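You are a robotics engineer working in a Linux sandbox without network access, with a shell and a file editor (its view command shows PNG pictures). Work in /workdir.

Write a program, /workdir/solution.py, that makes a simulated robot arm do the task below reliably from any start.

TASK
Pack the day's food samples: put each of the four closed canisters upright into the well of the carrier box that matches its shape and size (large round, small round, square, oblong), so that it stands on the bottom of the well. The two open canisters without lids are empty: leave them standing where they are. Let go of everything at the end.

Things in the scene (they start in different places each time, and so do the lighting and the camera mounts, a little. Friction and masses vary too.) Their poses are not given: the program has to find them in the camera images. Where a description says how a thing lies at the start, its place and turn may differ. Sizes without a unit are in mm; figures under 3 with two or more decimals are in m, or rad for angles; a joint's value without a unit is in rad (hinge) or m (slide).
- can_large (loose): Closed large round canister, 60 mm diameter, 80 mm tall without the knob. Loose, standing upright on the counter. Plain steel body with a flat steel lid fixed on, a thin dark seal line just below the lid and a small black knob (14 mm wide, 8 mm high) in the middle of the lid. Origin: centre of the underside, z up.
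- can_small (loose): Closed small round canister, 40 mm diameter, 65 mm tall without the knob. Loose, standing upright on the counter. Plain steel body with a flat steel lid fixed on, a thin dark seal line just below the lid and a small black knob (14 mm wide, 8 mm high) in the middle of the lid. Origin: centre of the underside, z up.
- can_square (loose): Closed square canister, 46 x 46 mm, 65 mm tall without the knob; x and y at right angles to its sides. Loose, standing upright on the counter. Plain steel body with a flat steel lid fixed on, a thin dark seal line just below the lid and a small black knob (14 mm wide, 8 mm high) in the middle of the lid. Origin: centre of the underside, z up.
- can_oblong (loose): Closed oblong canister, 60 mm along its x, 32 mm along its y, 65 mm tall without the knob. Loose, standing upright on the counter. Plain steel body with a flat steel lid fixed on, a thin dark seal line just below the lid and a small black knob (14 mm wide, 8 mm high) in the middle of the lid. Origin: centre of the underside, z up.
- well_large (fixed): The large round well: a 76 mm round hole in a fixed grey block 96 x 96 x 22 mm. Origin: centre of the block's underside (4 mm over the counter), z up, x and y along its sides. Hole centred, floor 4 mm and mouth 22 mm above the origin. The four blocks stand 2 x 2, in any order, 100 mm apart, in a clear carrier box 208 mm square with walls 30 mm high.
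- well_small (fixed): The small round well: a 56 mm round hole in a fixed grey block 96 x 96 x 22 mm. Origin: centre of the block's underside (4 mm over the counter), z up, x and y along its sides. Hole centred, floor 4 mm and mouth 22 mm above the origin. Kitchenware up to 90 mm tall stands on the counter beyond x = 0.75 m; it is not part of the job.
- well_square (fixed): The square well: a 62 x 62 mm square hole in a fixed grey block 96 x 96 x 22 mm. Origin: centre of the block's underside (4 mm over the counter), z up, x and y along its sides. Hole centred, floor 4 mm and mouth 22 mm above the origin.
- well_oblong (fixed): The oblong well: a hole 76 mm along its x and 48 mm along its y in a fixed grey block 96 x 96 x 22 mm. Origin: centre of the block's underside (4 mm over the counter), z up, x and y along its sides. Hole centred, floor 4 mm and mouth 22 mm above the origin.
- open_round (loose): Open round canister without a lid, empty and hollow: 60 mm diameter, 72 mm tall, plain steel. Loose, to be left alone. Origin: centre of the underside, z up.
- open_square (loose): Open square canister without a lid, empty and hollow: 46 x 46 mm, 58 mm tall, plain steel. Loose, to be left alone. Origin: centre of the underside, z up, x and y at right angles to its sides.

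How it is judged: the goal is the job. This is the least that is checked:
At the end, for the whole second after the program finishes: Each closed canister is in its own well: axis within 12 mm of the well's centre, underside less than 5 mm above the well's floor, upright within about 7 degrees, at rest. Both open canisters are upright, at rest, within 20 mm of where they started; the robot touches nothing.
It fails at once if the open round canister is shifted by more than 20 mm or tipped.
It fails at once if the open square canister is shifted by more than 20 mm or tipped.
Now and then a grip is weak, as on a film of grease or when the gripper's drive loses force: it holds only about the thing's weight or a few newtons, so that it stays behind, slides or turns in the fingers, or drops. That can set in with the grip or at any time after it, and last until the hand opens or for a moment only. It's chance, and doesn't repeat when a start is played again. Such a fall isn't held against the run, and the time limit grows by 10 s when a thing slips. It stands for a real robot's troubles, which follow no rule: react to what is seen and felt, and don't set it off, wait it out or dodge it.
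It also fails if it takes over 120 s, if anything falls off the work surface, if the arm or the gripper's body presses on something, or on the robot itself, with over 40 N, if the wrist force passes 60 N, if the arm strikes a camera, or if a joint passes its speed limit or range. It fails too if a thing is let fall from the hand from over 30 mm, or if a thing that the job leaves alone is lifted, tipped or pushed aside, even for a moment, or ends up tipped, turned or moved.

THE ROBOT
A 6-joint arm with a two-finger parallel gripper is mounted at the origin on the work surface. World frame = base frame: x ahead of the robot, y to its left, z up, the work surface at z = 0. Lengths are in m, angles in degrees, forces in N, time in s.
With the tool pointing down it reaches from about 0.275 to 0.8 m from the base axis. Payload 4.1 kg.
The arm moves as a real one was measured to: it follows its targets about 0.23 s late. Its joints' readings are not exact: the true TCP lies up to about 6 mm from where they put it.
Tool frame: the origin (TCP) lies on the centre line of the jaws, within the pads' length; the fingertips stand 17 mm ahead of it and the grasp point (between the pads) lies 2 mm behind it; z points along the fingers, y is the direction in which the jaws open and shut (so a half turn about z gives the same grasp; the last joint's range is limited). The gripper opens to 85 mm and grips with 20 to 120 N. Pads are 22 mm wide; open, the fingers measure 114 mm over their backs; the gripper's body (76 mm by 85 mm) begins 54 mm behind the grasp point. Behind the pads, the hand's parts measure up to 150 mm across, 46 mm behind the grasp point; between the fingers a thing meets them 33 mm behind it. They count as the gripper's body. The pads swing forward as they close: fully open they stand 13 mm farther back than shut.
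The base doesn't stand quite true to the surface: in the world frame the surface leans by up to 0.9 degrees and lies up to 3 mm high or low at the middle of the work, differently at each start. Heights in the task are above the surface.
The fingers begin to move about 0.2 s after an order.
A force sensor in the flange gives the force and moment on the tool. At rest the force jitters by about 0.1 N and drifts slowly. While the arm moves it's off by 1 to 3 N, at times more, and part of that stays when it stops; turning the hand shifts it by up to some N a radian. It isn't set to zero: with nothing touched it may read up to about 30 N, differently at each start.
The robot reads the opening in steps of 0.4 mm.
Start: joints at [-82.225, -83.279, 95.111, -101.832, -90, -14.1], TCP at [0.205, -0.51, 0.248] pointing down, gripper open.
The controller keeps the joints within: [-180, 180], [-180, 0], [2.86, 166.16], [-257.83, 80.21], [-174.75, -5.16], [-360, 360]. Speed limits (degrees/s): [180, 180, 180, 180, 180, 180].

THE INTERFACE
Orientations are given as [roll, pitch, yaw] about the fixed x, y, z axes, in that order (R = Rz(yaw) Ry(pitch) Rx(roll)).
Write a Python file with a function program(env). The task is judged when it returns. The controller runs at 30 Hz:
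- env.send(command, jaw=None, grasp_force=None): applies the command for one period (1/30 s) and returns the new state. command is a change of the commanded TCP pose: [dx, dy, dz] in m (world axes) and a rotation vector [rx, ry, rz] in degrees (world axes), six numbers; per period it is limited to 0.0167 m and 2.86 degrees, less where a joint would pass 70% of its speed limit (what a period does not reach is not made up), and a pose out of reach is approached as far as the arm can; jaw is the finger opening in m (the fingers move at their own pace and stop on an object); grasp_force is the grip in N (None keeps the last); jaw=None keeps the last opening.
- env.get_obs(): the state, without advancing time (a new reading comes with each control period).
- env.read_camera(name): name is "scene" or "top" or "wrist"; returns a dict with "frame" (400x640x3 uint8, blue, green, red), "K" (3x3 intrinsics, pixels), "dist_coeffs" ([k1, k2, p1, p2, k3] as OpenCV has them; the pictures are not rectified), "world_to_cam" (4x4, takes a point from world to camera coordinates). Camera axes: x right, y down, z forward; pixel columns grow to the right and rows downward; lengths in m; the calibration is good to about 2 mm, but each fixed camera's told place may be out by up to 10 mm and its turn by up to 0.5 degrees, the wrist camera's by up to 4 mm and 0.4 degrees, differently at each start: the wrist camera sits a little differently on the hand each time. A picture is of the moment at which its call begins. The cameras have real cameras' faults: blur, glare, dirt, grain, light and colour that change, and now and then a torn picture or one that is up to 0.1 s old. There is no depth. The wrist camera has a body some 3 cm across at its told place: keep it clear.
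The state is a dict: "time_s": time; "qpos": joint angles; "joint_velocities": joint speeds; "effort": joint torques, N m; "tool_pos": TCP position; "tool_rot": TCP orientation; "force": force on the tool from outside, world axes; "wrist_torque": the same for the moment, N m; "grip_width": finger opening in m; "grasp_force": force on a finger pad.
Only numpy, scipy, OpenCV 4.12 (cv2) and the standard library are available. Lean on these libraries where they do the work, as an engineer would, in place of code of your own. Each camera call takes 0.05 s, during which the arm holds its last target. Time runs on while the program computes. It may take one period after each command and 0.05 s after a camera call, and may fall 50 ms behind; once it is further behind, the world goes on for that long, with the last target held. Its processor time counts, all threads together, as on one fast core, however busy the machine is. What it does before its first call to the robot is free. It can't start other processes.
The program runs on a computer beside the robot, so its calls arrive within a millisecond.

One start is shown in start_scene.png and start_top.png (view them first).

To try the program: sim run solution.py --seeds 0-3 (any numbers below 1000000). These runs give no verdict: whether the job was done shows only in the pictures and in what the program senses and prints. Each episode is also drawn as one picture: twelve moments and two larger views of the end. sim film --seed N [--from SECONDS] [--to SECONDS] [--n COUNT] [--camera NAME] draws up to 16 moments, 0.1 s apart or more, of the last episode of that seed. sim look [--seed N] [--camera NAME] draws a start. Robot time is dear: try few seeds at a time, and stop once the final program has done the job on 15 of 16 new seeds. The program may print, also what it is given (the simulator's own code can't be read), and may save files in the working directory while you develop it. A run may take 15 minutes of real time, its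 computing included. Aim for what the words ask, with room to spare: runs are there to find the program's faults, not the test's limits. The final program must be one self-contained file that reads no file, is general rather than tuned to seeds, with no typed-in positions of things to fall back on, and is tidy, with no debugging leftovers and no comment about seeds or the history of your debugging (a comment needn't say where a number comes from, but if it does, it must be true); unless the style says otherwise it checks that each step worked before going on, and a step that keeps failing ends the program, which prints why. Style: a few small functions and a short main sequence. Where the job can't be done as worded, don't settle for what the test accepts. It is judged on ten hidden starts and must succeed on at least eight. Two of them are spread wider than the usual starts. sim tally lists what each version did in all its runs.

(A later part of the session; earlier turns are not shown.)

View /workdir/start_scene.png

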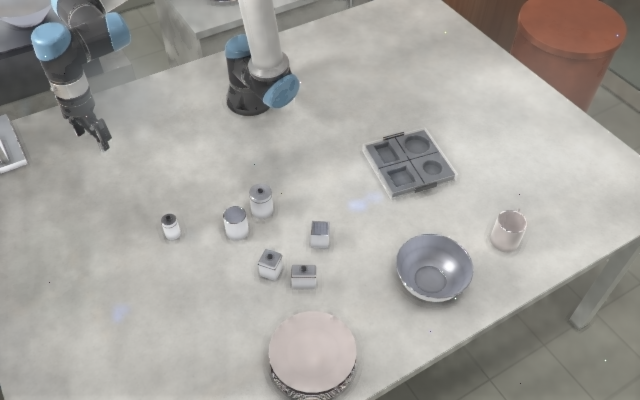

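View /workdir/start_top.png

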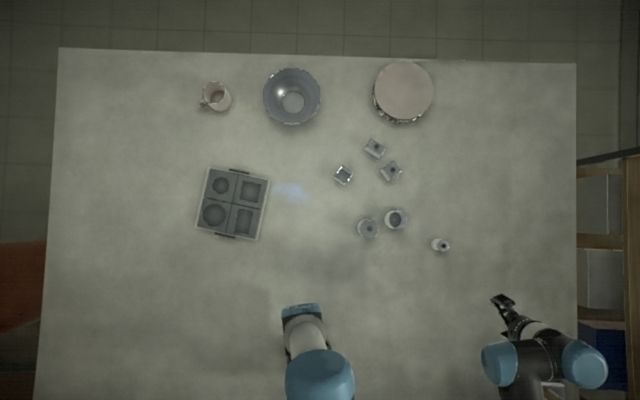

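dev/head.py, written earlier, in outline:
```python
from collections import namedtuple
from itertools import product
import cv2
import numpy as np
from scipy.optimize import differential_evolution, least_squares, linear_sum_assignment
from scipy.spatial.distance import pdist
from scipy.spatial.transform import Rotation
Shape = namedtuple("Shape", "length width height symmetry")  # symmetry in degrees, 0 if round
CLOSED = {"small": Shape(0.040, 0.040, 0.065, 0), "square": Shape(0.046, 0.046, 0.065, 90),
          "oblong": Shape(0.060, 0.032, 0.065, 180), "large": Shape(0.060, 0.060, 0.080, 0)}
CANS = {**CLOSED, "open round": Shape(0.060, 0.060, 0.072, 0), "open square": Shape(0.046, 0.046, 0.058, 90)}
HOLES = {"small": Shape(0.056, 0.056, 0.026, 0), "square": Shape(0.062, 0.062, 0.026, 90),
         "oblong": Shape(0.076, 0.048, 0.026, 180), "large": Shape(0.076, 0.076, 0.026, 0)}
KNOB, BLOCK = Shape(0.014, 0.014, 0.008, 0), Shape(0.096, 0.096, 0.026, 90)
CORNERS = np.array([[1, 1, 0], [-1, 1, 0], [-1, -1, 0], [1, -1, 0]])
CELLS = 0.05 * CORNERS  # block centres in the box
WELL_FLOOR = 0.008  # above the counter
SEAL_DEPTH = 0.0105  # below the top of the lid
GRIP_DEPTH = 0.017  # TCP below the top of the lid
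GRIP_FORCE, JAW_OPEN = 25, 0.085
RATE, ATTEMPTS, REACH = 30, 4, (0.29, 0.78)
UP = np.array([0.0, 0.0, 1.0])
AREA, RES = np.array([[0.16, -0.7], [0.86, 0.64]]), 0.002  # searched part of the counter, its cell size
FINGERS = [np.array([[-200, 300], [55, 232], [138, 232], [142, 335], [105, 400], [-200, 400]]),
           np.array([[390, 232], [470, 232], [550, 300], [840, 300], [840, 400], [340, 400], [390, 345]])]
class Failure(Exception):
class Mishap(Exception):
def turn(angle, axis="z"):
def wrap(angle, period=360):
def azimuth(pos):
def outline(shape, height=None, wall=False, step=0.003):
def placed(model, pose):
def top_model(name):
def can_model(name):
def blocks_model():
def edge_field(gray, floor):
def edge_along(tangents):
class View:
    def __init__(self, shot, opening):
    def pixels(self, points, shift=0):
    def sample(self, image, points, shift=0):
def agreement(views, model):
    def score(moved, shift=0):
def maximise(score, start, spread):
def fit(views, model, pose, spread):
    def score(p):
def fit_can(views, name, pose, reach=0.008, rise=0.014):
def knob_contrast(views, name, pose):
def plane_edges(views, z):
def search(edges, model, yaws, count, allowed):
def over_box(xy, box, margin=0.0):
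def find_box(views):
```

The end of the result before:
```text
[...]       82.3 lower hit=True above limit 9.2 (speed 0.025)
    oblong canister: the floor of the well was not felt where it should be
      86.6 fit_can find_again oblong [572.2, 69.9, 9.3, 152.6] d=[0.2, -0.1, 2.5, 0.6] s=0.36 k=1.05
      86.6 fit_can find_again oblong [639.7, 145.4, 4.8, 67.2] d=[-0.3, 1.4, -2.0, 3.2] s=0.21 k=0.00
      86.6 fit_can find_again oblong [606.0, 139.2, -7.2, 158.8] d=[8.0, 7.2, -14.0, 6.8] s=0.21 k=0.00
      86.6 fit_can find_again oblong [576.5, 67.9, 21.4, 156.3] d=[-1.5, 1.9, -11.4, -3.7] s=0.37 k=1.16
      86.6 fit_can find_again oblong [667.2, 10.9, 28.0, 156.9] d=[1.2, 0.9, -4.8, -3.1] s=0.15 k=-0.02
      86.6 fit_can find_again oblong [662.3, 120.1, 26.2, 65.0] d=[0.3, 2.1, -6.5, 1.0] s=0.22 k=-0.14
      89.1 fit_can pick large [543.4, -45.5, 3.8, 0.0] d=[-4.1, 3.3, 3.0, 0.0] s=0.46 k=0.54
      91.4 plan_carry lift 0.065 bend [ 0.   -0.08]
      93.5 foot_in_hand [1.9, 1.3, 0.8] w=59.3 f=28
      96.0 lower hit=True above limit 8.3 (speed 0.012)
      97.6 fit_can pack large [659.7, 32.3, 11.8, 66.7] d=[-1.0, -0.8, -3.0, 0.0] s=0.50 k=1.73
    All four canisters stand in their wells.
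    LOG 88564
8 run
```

```bash
cd /workdir/dev; cat > t5.py <<'E'
import cv2,numpy as np,pickle
I=[]
for s,t in [(15,72.4),(17,28.7),(18,31.4),(19,61.6),(19,74.9),(21,81.0),(21,28.4),(15,77.5),(19,64.8)]:
    S,l=pickle.load(open(f'R{s}.pkl','rb'))
    x=min(S,key=lambda x:abs(x['obs']['time_s']-t)); f=x['frame'].copy(); cv2.putText(f,f'{s} {t}',(5,25),0,.8,(0,0,255),2); I.append(f)
cv2.imwrite('m.png',np.vstack([np.hstack(I[i:i+3]) for i in (0,3,6)]))
I=[]
for s,t in [(21,23.5),(21,73.5),(20,22.6),(20,35.6),(19,68.2),(17,49.3)]:
    S,l=pickle.load(open(f'R{s}.pkl','rb'))
    k=min(range(len(S)),key=lambda k:abs(S[k]['obs']['time_s']-t)); I+=[S[k-1]['frame'][:,80:560],S[k]['frame'][:,80:560]]
cv2.imwrite('m2.png',np.vstack([np.hstack(I[i:i+4]) for i in (0,4,8)]))
E
python3 t5.py
```

View /workdir/dev/m.png

View /workdir/dev/m2.png

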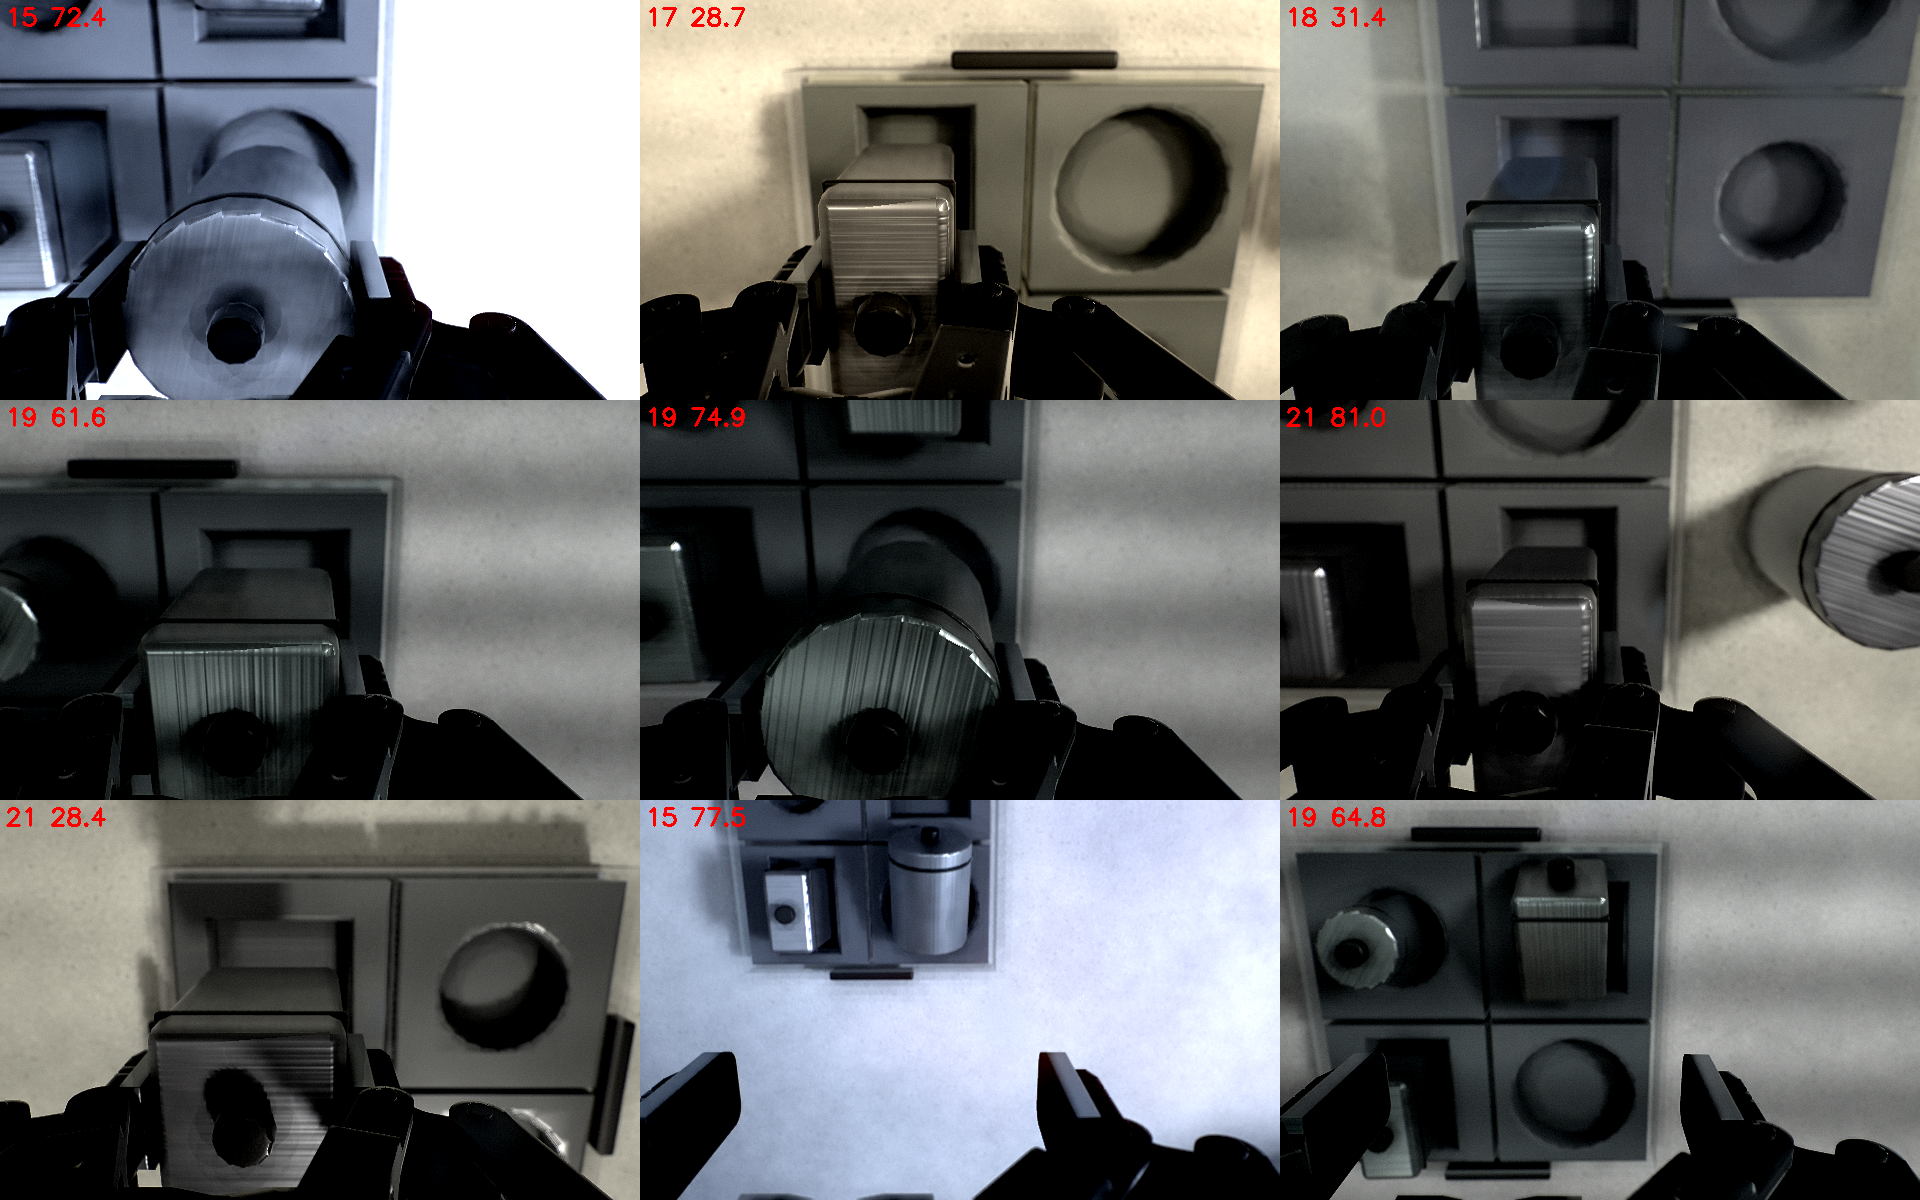

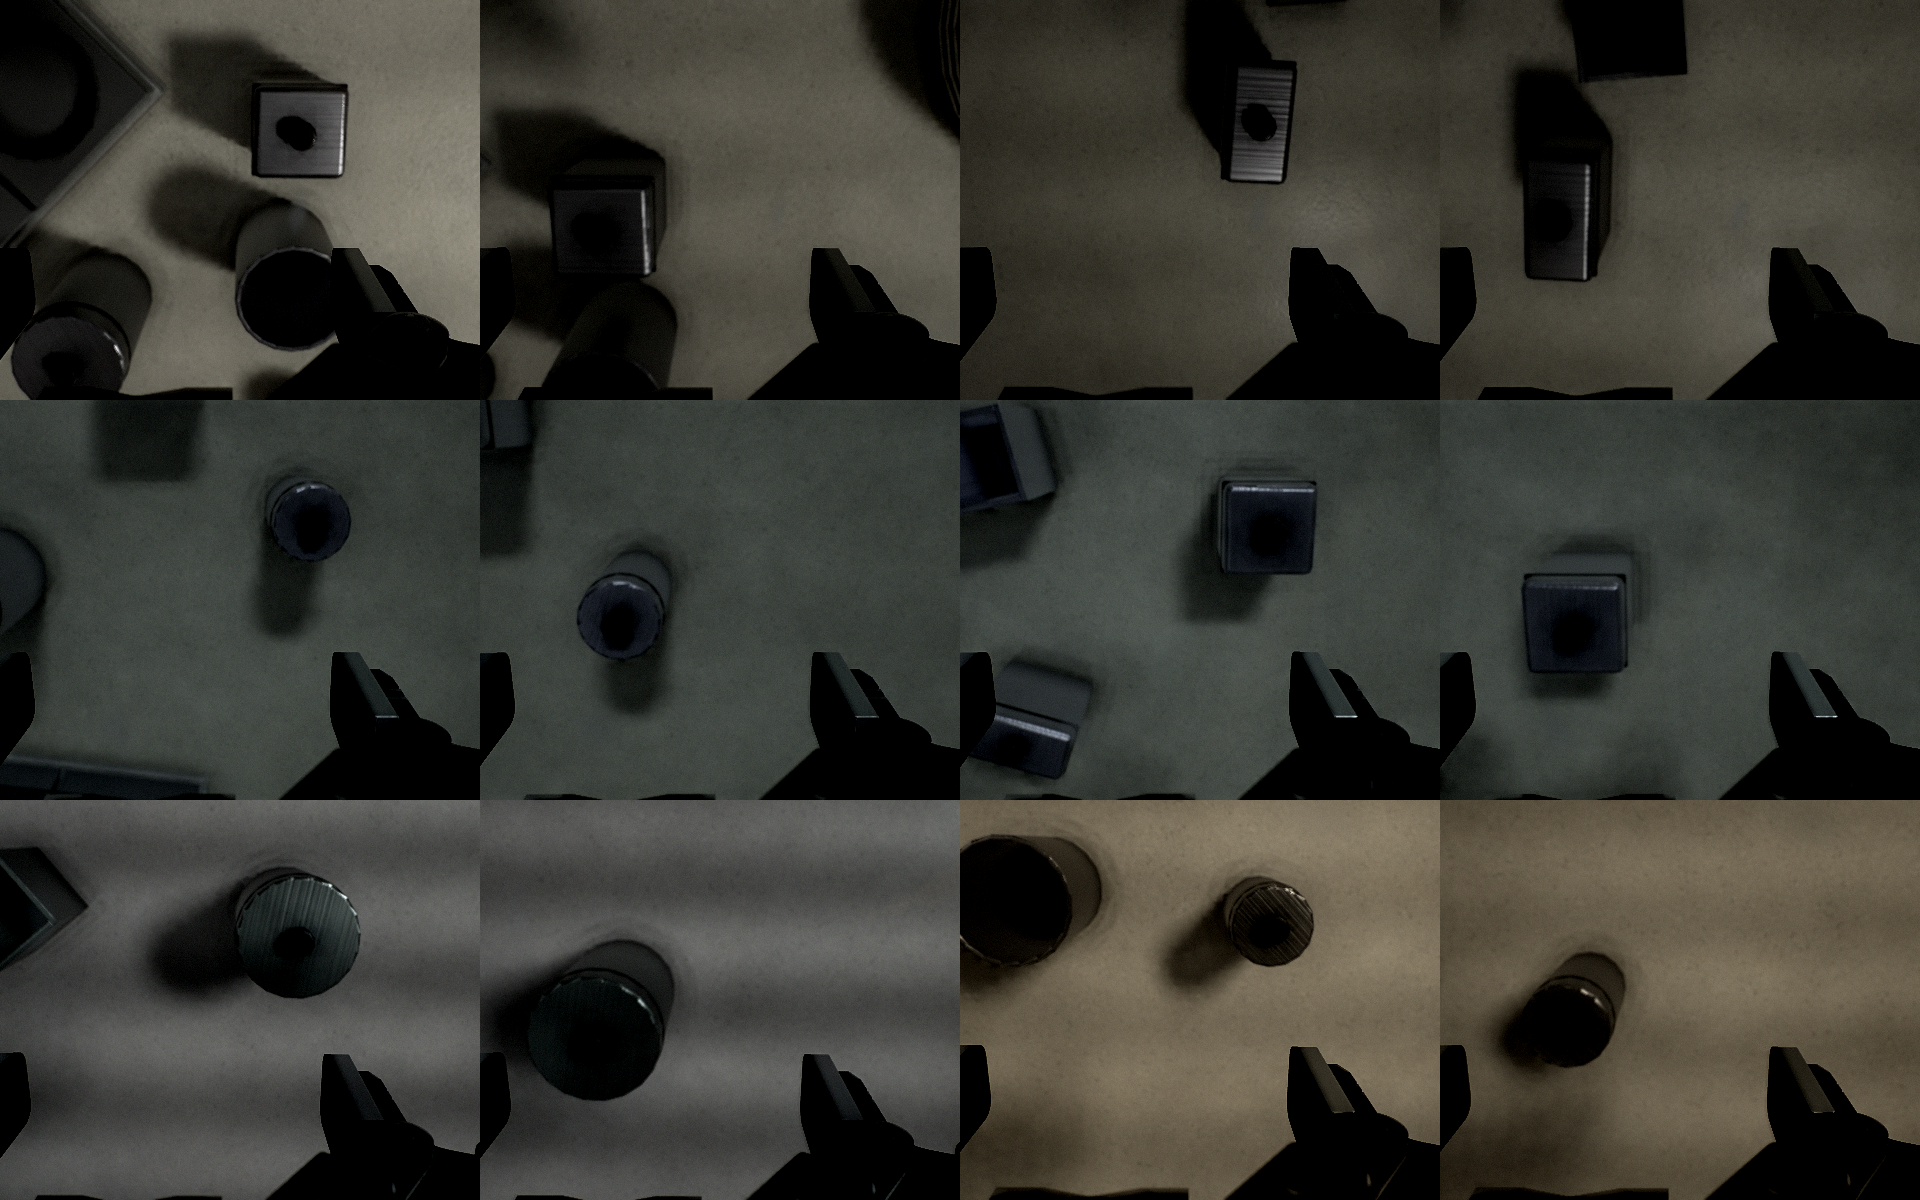

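```bash
cd /workdir/dev; cp out.txt out14.txt; cat > t6.py <<'E'
import head,pickle,re
from head import *
from multiprocessing import Pool
cv2.setNumThreads(1)
np.set_printoptions(precision=1,suppress=True,linewidth=220)
D=[]
for ln in open('out14.txt'):
    if m:=re.match(r'seed (\d+):',ln): s=int(m[1]); S,l=pickle.load(open(f'R{s}.pkl','rb'))
    if m:=re.search(r'-> (\[.*?\]) shift (\[.*\])',ln): box=np.array(eval(m[1])); sh=np.array(eval(m[2]))/1e3
    if m:=re.match(r'\s*([\d.]+) fit_can pick (\w+) (\[.*?\])',ln): t,n,p=float(m[1]),m[2],np.array(eval(m[3]))/[1e3,1e3,1e3,1]
    if m:=re.search(r'foot_in_hand (\[.*?\])',ln): f=eval(m[1])
    if (m:=re.search(r'hit=True above limit ([\d.]+) \(speed 0.012',ln)) and abs(f[0])<9:
        truth=p[2]-(float(m[1])-11-f[2]+1)/1e3
        k=min(range(len(S)),key=lambda k:abs(S[k]['obs']['time_s']-t))
        V=[View(x,.085) for x in S[k-1:k+1]]  # shift is already in the logged matrices
        D.append((s,n,V,p,truth))
    if 'slipped' in ln:
        T=[o for o in l if t<o['time_s']<t+9]; i=[i for i,o in enumerate(T) if o['grip_width']<.007][0]
        print(s,n,[(round(o['tool_pos'][2]*1e3),round(o['grip_width']*1e3),round(o['grasp_force'])) for o in T[i-40:i:3]])
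def small(sh,d): return sh._replace(length=sh.length-d,width=sh.width-d)
def ev(a):
    ins,drop,seal,sealout,top,kw=a;o=[]
    for s,n,V,p,tr in D:
        sh=CANS[n]
        parts=[outline(small(sh,ins),sh.height-drop),outline(KNOB._replace(width=.0135),sh.height+.007,step=kw),outline(small(sh,-sealout),sh.height-seal,True),outline(small(sh,.001),.001,True)]
        if top: parts.append(outline(small(sh,top)))
        q,sc=fit(V,np.hstack(parts),np.r_[p[:2],tr,p[3]],[.007,.007,.014,6*bool(sh.symmetry)]);o.append((s,sc,(q[2]-tr)*1e3))
    o=np.array(o);e=o[:,2].copy()
    for s in set(o[:,0]): e[o[:,0]==s]-=np.median(e[o[:,0]==s])
    return a,o[:,1].mean(),o[:,1].min(),o[:,2].mean(),o[:,2].std(),e.std(),o[:,2]
print([(d[0],d[1][:2]) for d in D])
with Pool(4) as p:
    for r in sorted(p.map(ev,[(i,d,s,so,t,k) for (i,d),s,so,t,k in product([(.001,0),(.001,.002),(.002,.001)],[.009,.0115],[0,.001],[0,.005],[.0015,.0007])]),key=lambda r:r[4]): print(r[0],np.round(r[1:6],2).tolist(),r[6].round().astype(int))
E
OMP_NUM_THREADS=1 python3 t6.py
```

```text
16 oblong [(74, 54, 25), (67, 54, 25), (62, 54, 25), (59, 54, 25), (57, 51, 25), (57, 36, 25), (57, 32, 25), (57, 32, 25), (57, 32, 25), (59, 32, 25), (67, 32, 25), (81, 32, 25), (100, 25, 25), (121, 9, 25)]
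18 square [(70, 68, 25), (63, 68, 25), (58, 68, 25), (55, 68, 25), (54, 64, 25), (53, 50, 25), (53, 46, 25), (53, 46, 25), (53, 46, 25), (58, 46, 25), (70, 46, 25), (88, 43, 25), (104, 28, 25), (113, 11, 25)]
19 oblong [(65, 54, 25), (58, 54, 25), (52, 54, 25), (48, 54, 25), (47, 54, 25), (46, 41, 25), (46, 32, 25), (46, 32, 25), (46, 32, 25), (48, 32, 25), (57, 32, 25), (73, 32, 25), (91, 25, 25), (104, 9, 25)]
21 square [(68, 68, 25), (61, 68, 25), (57, 68, 25), (55, 68, 25), (54, 60, 25), (53, 46, 25), (53, 46, 25), (53, 46, 25), (54, 46, 25), (61, 46, 25), (76, 46, 25), (93, 44, 25), (107, 28, 25), (114, 12, 25)]
[(14, 'sm'), (14, 'ob'), (14, 'sq'), (14, 'la'), (15, 'ob'), (15, 'sm'), (15, 'sq'), (16, 'sq'), (16, 'ob'), (16, 'sm'), (16, 'la'), (17, 'ob'), (17, 'sq'), (17, 'sm'), (17, 'la'), (18, 'ob'), (18, 'sq'), (18, 'sm'), (18, 'la'), (19, 'ob'), (19, 'sm'), (20, 'sm'), (20, 'sq'), (20, 'ob'), (20, 'la'), (21, 'sq'), (21, 'sm'), (21, 'la')]
(0.001, 0, 0.009, 0.001, 0.005, 0.0007) [0.47, 0.29, 1.34, 1.9, 1.67] [ 2 -1  0  3  1  5  4 -1  3  0  1 -1 -2  2  2 -2  1  2  1  0  5  4 -1  2  2 -2  2  1]
(0.001, 0, 0.0115, 0, 0.005, 0.0007) [0.46, 0.29, 1.28, 1.93, 1.7] [ 2 -1  1  3  2  4  3  0  3  0  2 -1 -2  2  2 -3  1  1  2  0  5  4 -1  2  2 -1  2  1]
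(0.001, 0.002, 0.0115, 0.001, 0, 0.0007) [0.48, 0.31, 2.16, 1.97, 1.67] [ 3  0  2  4  4  5  5  0  4  3  3  1  0  3  3  0  2  2  3  1  6  3 -2  1  4 -2  1  2]
(0.001, 0, 0.0115, 0.001, 0, 0.0007) [0.49, 0.3, 0.92, 1.97, 1.67] [ 2 -1  1  3  2  4  4 -1  3  0  1  0 -3  2  2 -1  1  1  1  0  5  0 -2  0  2 -4  1  1]
(0.001, 0, 0.0115, 0.001, 0.005, 0.0007) [0.47, 0.3, 1.1, 2.05, 1.83] [ 2  0  1  3  2  4  4 -1  3  0  1 -1 -2  3  2  0  1  2  2  0  5  2 -4  0  2 -3  2  1]
(0.001, 0.002, 0.009, 0, 0.005, 0.0007) [0.45, 0.3, 2.6, 2.15, 2.06] [ 6 -1  3  6  1  6  4  0  4  3  4  0  1  5  4  0  1  3  3  1  4  3 -1  2  5 -1  3  4]
(0.001, 0, 0.0115, 0.001, 0.005, 0.0015) [0.49, 0.33, 1.06, 2.16, 1.96] [ 2 -1  1  3  2  4  3 -1  3  1  2 -1 -2  2  2 -2  1  2  2  0  5  3 -4 -1  2 -3  2  2]
(0.001, 0.002, 0.0115, 0.001, 0.005, 0.0007) [0.47, 0.3, 2.41, 2.19, 2.08] [ 3  0  3  6  3  5  4  0  4  3  3  0 -1  5  3  0  2  3  3  1  7  3 -2  2  4 -2  3  3]
(0.001, 0.002, 0.009, 0.001, 0.005, 0.0007) [0.46, 0.29, 2.53, 2.27, 2.15] [ 6  0  1  6  2  6  4  0  4  3  4  0 -1  5  3  0  2  3  3  1  6  3 -1  2  5 -2  3  3]
(0.001, 0.002, 0.0115, 0, 0.005, 0.0007) [0.46, 0.29, 2.57, 2.32, 2.17] [ 6  0  1  6  2  6  5  0  4  3  4  0  1  5  4  1 -2  3  3  1  6  4 -1  2  5 -1  3  3]
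(0.002, 0.001, 0.0115, 0.001, 0, 0.0007) [0.48, 0.3, 2.05, 2.36, 2.1] [ 3  1  1  5  3  4  5  0  4  3  5  0 -3  2  5  0  2  2  3 -1  7  3 -1  0  3 -3  2  1]
(0.001, 0.002, 0.009, 0.001, 0, 0.0007) [0.47, 0.3, 1.88, 2.43, 2.07] [ 4  0  2  4  3  5  5  0  4  3  4  1 -1  4  3  0 -4  3  3  1  6  1 -4  1  4 -1  2  2]
(0.001, 0.002, 0.0115, 0.001, 0.005, 0.0015) [0.49, 0.34, 2.57, 2.44, 2.29] [ 6  1  3  6  2  6  4  0  4  3  4  0 -1  5  4  0  2  3  3  1  7  3 -3  2  4 -3  3  3]
(0.001, 0.002, 0.009, 0, 0.005, 0.0015) [0.47, 0.34, 2.33, 2.48, 2.35] [ 6  0  2  6  2  6  3  1  3  3  5  0 -1  5  5  0 -1  3  3  1  4  3 -1 -2  5 -1  4  3]
(0.001, 0.002, 0.009, 0, 0, 0.0007) [0.46, 0.29, 1.76, 2.5, 1.95] [ 4 -1  2  5  4  5  5  0  3  3  4  0 -1  4  3 -2 -4  3  3  2  7  0 -1 -1  3 -2  2  1]
(0.001, 0, 0.009, 0, 0, 0.0007) [0.46, 0.3, 0.77, 2.52, 2.19] [ 3 -1  0  3  2  4  4 -1  4  1  4 -1 -1  2  2 -2 -5  2  1 -3  5  1 -2 -1  3 -3  1  0]
(0.002, 0.001, 0.009, 0.001, 0, 0.0007) [0.47, 0.3, 1.91, 2.56, 2.42] [ 4  1  2  5  4  1  5  0  4  3  5  0 -3  2  5  0  2  3  3 -4  6  2 -1 -1  4 -3  2  2]
(0.002, 0.001, 0.009, 0, 0.005, 0.0007) [0.45, 0.29, 3.14, 2.56, 2.43] [ 6 -1  3  7  1  5  4  3  3  6  5  0 -2  5  7  3  3  3  5  4  5  4  1  1  5 -3  3  2]
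(0.001, 0, 0.009, 0.001, 0, 0.0007) [0.48, 0.29, 0.51, 2.56, 2.3] [ 3 -1  1  3  2  2  4 -1  3  0  1  0 -3  1  2 -2  0  1  1  0  5  1 -8 -1  2 -4  1  1]
(0.001, 0.002, 0.0115, 0, 0.005, 0.0015) [0.47, 0.32, 2.56, 2.59, 2.37] [ 6  0  2  6  2  7  5  0  4  4  6 -1  1  5  5  0 -1  4  3  1  4  3 -1 -2  5 -1  4  3]
(0.001, 0.002, 0.0115, 0.001, 0, 0.0015) [0.5, 0.35, 2.13, 2.6, 2.25] [ 4  0  2  5  4  5  5  0  4  3  4  1  0  4  4  0  1  2  3  1  7  2 -7  1  4 -2  2  2]
(0.002, 0.001, 0.0115, 0.001, 0.005, 0.0007) [0.47, 0.29, 2.78, 2.65, 2.47] [ 6  0  3  6  3  5  4  0  4  5  6  0 -1  4  5  0  2  3  3  0  8  4 -2  1  4 -3  3  3]
(0.001, 0.002, 0.009, 0.001, 0.005, 0.0015) [0.48, 0.33, 2.41, 2.66, 2.52] [ 6  0  1  6  2  6  4  0  4  4  4  0 -1  5  5  0 -3  3  4  1  4  3 -1  2  5 -3  4  3]
(0.002, 0.001, 0.0115, 0.001, 0, 0.0015) [0.5, 0.35, 2.26, 2.66, 2.36] [ 5  1  1  6  3  6  6  0  5  5  5  1  0  3  5  0  2  3  3 -4  5  3 -2 -1  3 -3  3  2]
(0.002, 0.001, 0.0115, 0.001, 0.005, 0.0015) [0.48, 0.33, 2.9, 2.7, 2.54] [ 6  1  3  6  3  5  4  0  4  5  6  0 -1  5  5  0  2  3  5  0  8  4 -3  1  4 -3  3  4]
(0.001, 0, 0.0115, 0, 0.005, 0.0015) [0.47, 0.33, 1.11, 2.71, 2.46] [ 6 -1  1  3  2  3  3 -1  3  1  2 -2 -2  3  2 -1  1  1  2  1  5  4 -8 -2  2 -2  2  2]
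(0.001, 0.002, 0.009, 0.001, 0, 0.0015) [0.49, 0.35, 1.9, 2.74, 2.29] [ 4  0  2  5  3  5  5  1  4  4  4  1  0  4  3 -1 -4  2  3  1  6  0 -4  0  4 -4  2  2]
(0.001, 0, 0.009, 0, 0.005, 0.0007) [0.45, 0.29, 0.9, 2.75, 2.49] [ 3 -1  0  3  2  5  3  0  3  2  2 -1 -2  3  2 -3 -5  2  2  0  5  0 -7  2  4 -2  2  0]
(0.002, 0.001, 0.009, 0.001, 0.005, 0.0007) [0.46, 0.29, 3.11, 2.78, 2.72] [ 6  0  3  6  1  6  4  0  4  5  5  0 -1  6  7  0  2  3  5  0  9  3  0  2  5 -3  4  4]
(0.001, 0.002, 0.0115, 0, 0, 0.0007) [0.46, 0.3, 1.82, 2.8, 2.38] [ 4 -1  2  4  4  5  5  0  4  3  5  0 -6  3  3 -2 -3  2  3  1  6  3 -2  1  4 -2  1  2]
(0.002, 0.001, 0.009, 0.001, 0.005, 0.0015) [0.48, 0.32, 2.71, 2.8, 2.73] [ 6  0  2  6  1  7  4  0  4  5  6  0 -1  6  5  0 -3  3  5  0  5  3 -1  2  5 -3  4  4]
(0.001, 0, 0.009, 0.001, 0.005, 0.0015) [0.48, 0.33, 1.02, 2.81, 2.55] [ 6 -1  0  3  2  4  4 -1  3  0  2 -1 -2  2  2 -2  1  2  1  0  5  4 -8 -2  2 -3  2  1]
(0.002, 0.001, 0.0115, 0, 0.005, 0.0015) [0.47, 0.32, 3.11, 2.84, 2.71] [ 6  0  3  6  1  6  5  0  4  5  6 -1  1  7  7  0  0  4  5  0  8  3 -1  2  5 -3  4  2]
(0.002, 0.001, 0.0115, 0, 0.005, 0.0007) [0.46, 0.29, 3.23, 2.85, 2.7] [ 6  0  3  6  1  7  5  0  4  5  6  0  1  7  7  1  3  4  5  0  9  3 -1  1  5 -3  4  2]
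(0.002, 0.001, 0.009, 0.001, 0, 0.0015) [0.49, 0.34, 1.84, 2.86, 2.63] [ 5  1  3  5 -1  5  5  0  4  4  5  0 -3  2  5  0  2  3  3 -4  6  1 -1 -2  4 -4  2  1]
(0.002, 0.001, 0.009, 0, 0, 0.0007) [0.45, 0.29, 2.05, 2.88, 2.64] [ 4  0  1  3  4  5  5 -1  3  5  5  0 -6  4  4 -1  3  2  4  0  7  4 -2 -1  5 -4  2  2]
(0.002, 0.001, 0.009, 0, 0.005, 0.0015) [0.46, 0.32, 2.82, 2.98, 2.73] [ 6 -1  3  7  0  5  7  3  3  6  6  0 -3  5  5  0  1  4  5  4  5  2 -3  0  5 -4  4  3]
(0.002, 0.001, 0.0115, 0, 0, 0.0015) [0.48, 0.35, 2.06, 3.11, 2.79] [ 5  0  3  5  0  5  6  1  4  5  5  0 -6  2  5  0  4  4  4 -4  5  3 -1  0  4 -4  2  1]
(0.001, 0, 0.0115, 0, 0, 0.0007) [0.47, 0.3, 0.36, 3.13, 2.87] [  3  -1   0   3   2   2   4   0   3   0   2  -1  -3   2   2  -4   1   1   1   0   5   1 -12  -1   2  -4   1   1]
(0.002, 0.001, 0.009, 0, 0, 0.0015) [0.47, 0.34, 1.86, 3.15, 2.88] [ 5 -1  1  5  0  5  6 -1  3  5  5  0 -3  4  4 -1 -3  3  4  1  8  3 -3 -1  5 -4  2  1]
(0.001, 0, 0.009, 0, 0.005, 0.0015) [0.46, 0.32, 0.9, 3.16, 2.78] [ 5 -1  1  6  2  4  3 -1  3  2  2 -1 -2  4  2 -1 -6  2  2  0  5  0 -7 -3  5 -2  2  0]
(0.001, 0, 0.0115, 0.001, 0, 0.0015) [0.51, 0.36, 0.29, 3.17, 2.78] [  2  -1   1   3   2   4   4  -1   3   1   2   0  -2   2   2  -1 -11   1   1   0   5   0  -5  -1   1  -6   1   1]
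(0.002, 0.001, 0.0115, 0, 0, 0.0007) [0.46, 0.3, 2.28, 3.21, 2.88] [ 3  1  2  4  4  4  5  1  4  4  5  0 -6  2  5  0  3  5  3 -4 10  2 -1  0  4 -3  2  1]
(0.001, 0, 0.009, 0, 0, 0.0015) [0.47, 0.35, 0.33, 3.27, 2.83] [  3  -1   0   3   2   4   4  -1   3   2   3  -1  -1   2   2  -2  -5   1   1  -3   5   1  -4  -3   1 -10   1   0]
(0.001, 0, 0.009, 0.001, 0, 0.0015) [0.5, 0.35, 0.11, 3.28, 2.87] [  3  -1   0   3   1   3   4  -1   3   1   2  -1  -2   2   2  -2 -11   1   1   0   5   1  -5  -2   2  -6   1   1]
(0.001, 0.002, 0.0115, 0, 0, 0.0015) [0.48, 0.35, 1.71, 3.4, 3.03] [ 5 -1  2  5  3  5  5  1  5  3  5  0 -6  3  4 -2 -3  3  3  1  6  3 -2 -1  5 -8  2  2]
(0.001, 0.002, 0.009, 0, 0, 0.0015) [0.47, 0.34, 1.13, 3.49, 2.88] [ 4 -1  2  6  0  5  4  0  3  4  5  0 -5  4  3 -1 -4  2  3  1  7 -2 -9 -2  3 -2 -1  1]
(0.001, 0, 0.0115, 0, 0, 0.0015) [0.49, 0.35, -0.29, 3.91, 3.34] [  2  -1   1   3   2   3   4  -1   3   1   2  -2  -8   2   1  -4  -5   1   1   0   5   1 -12  -5   2  -6   1   1]
```

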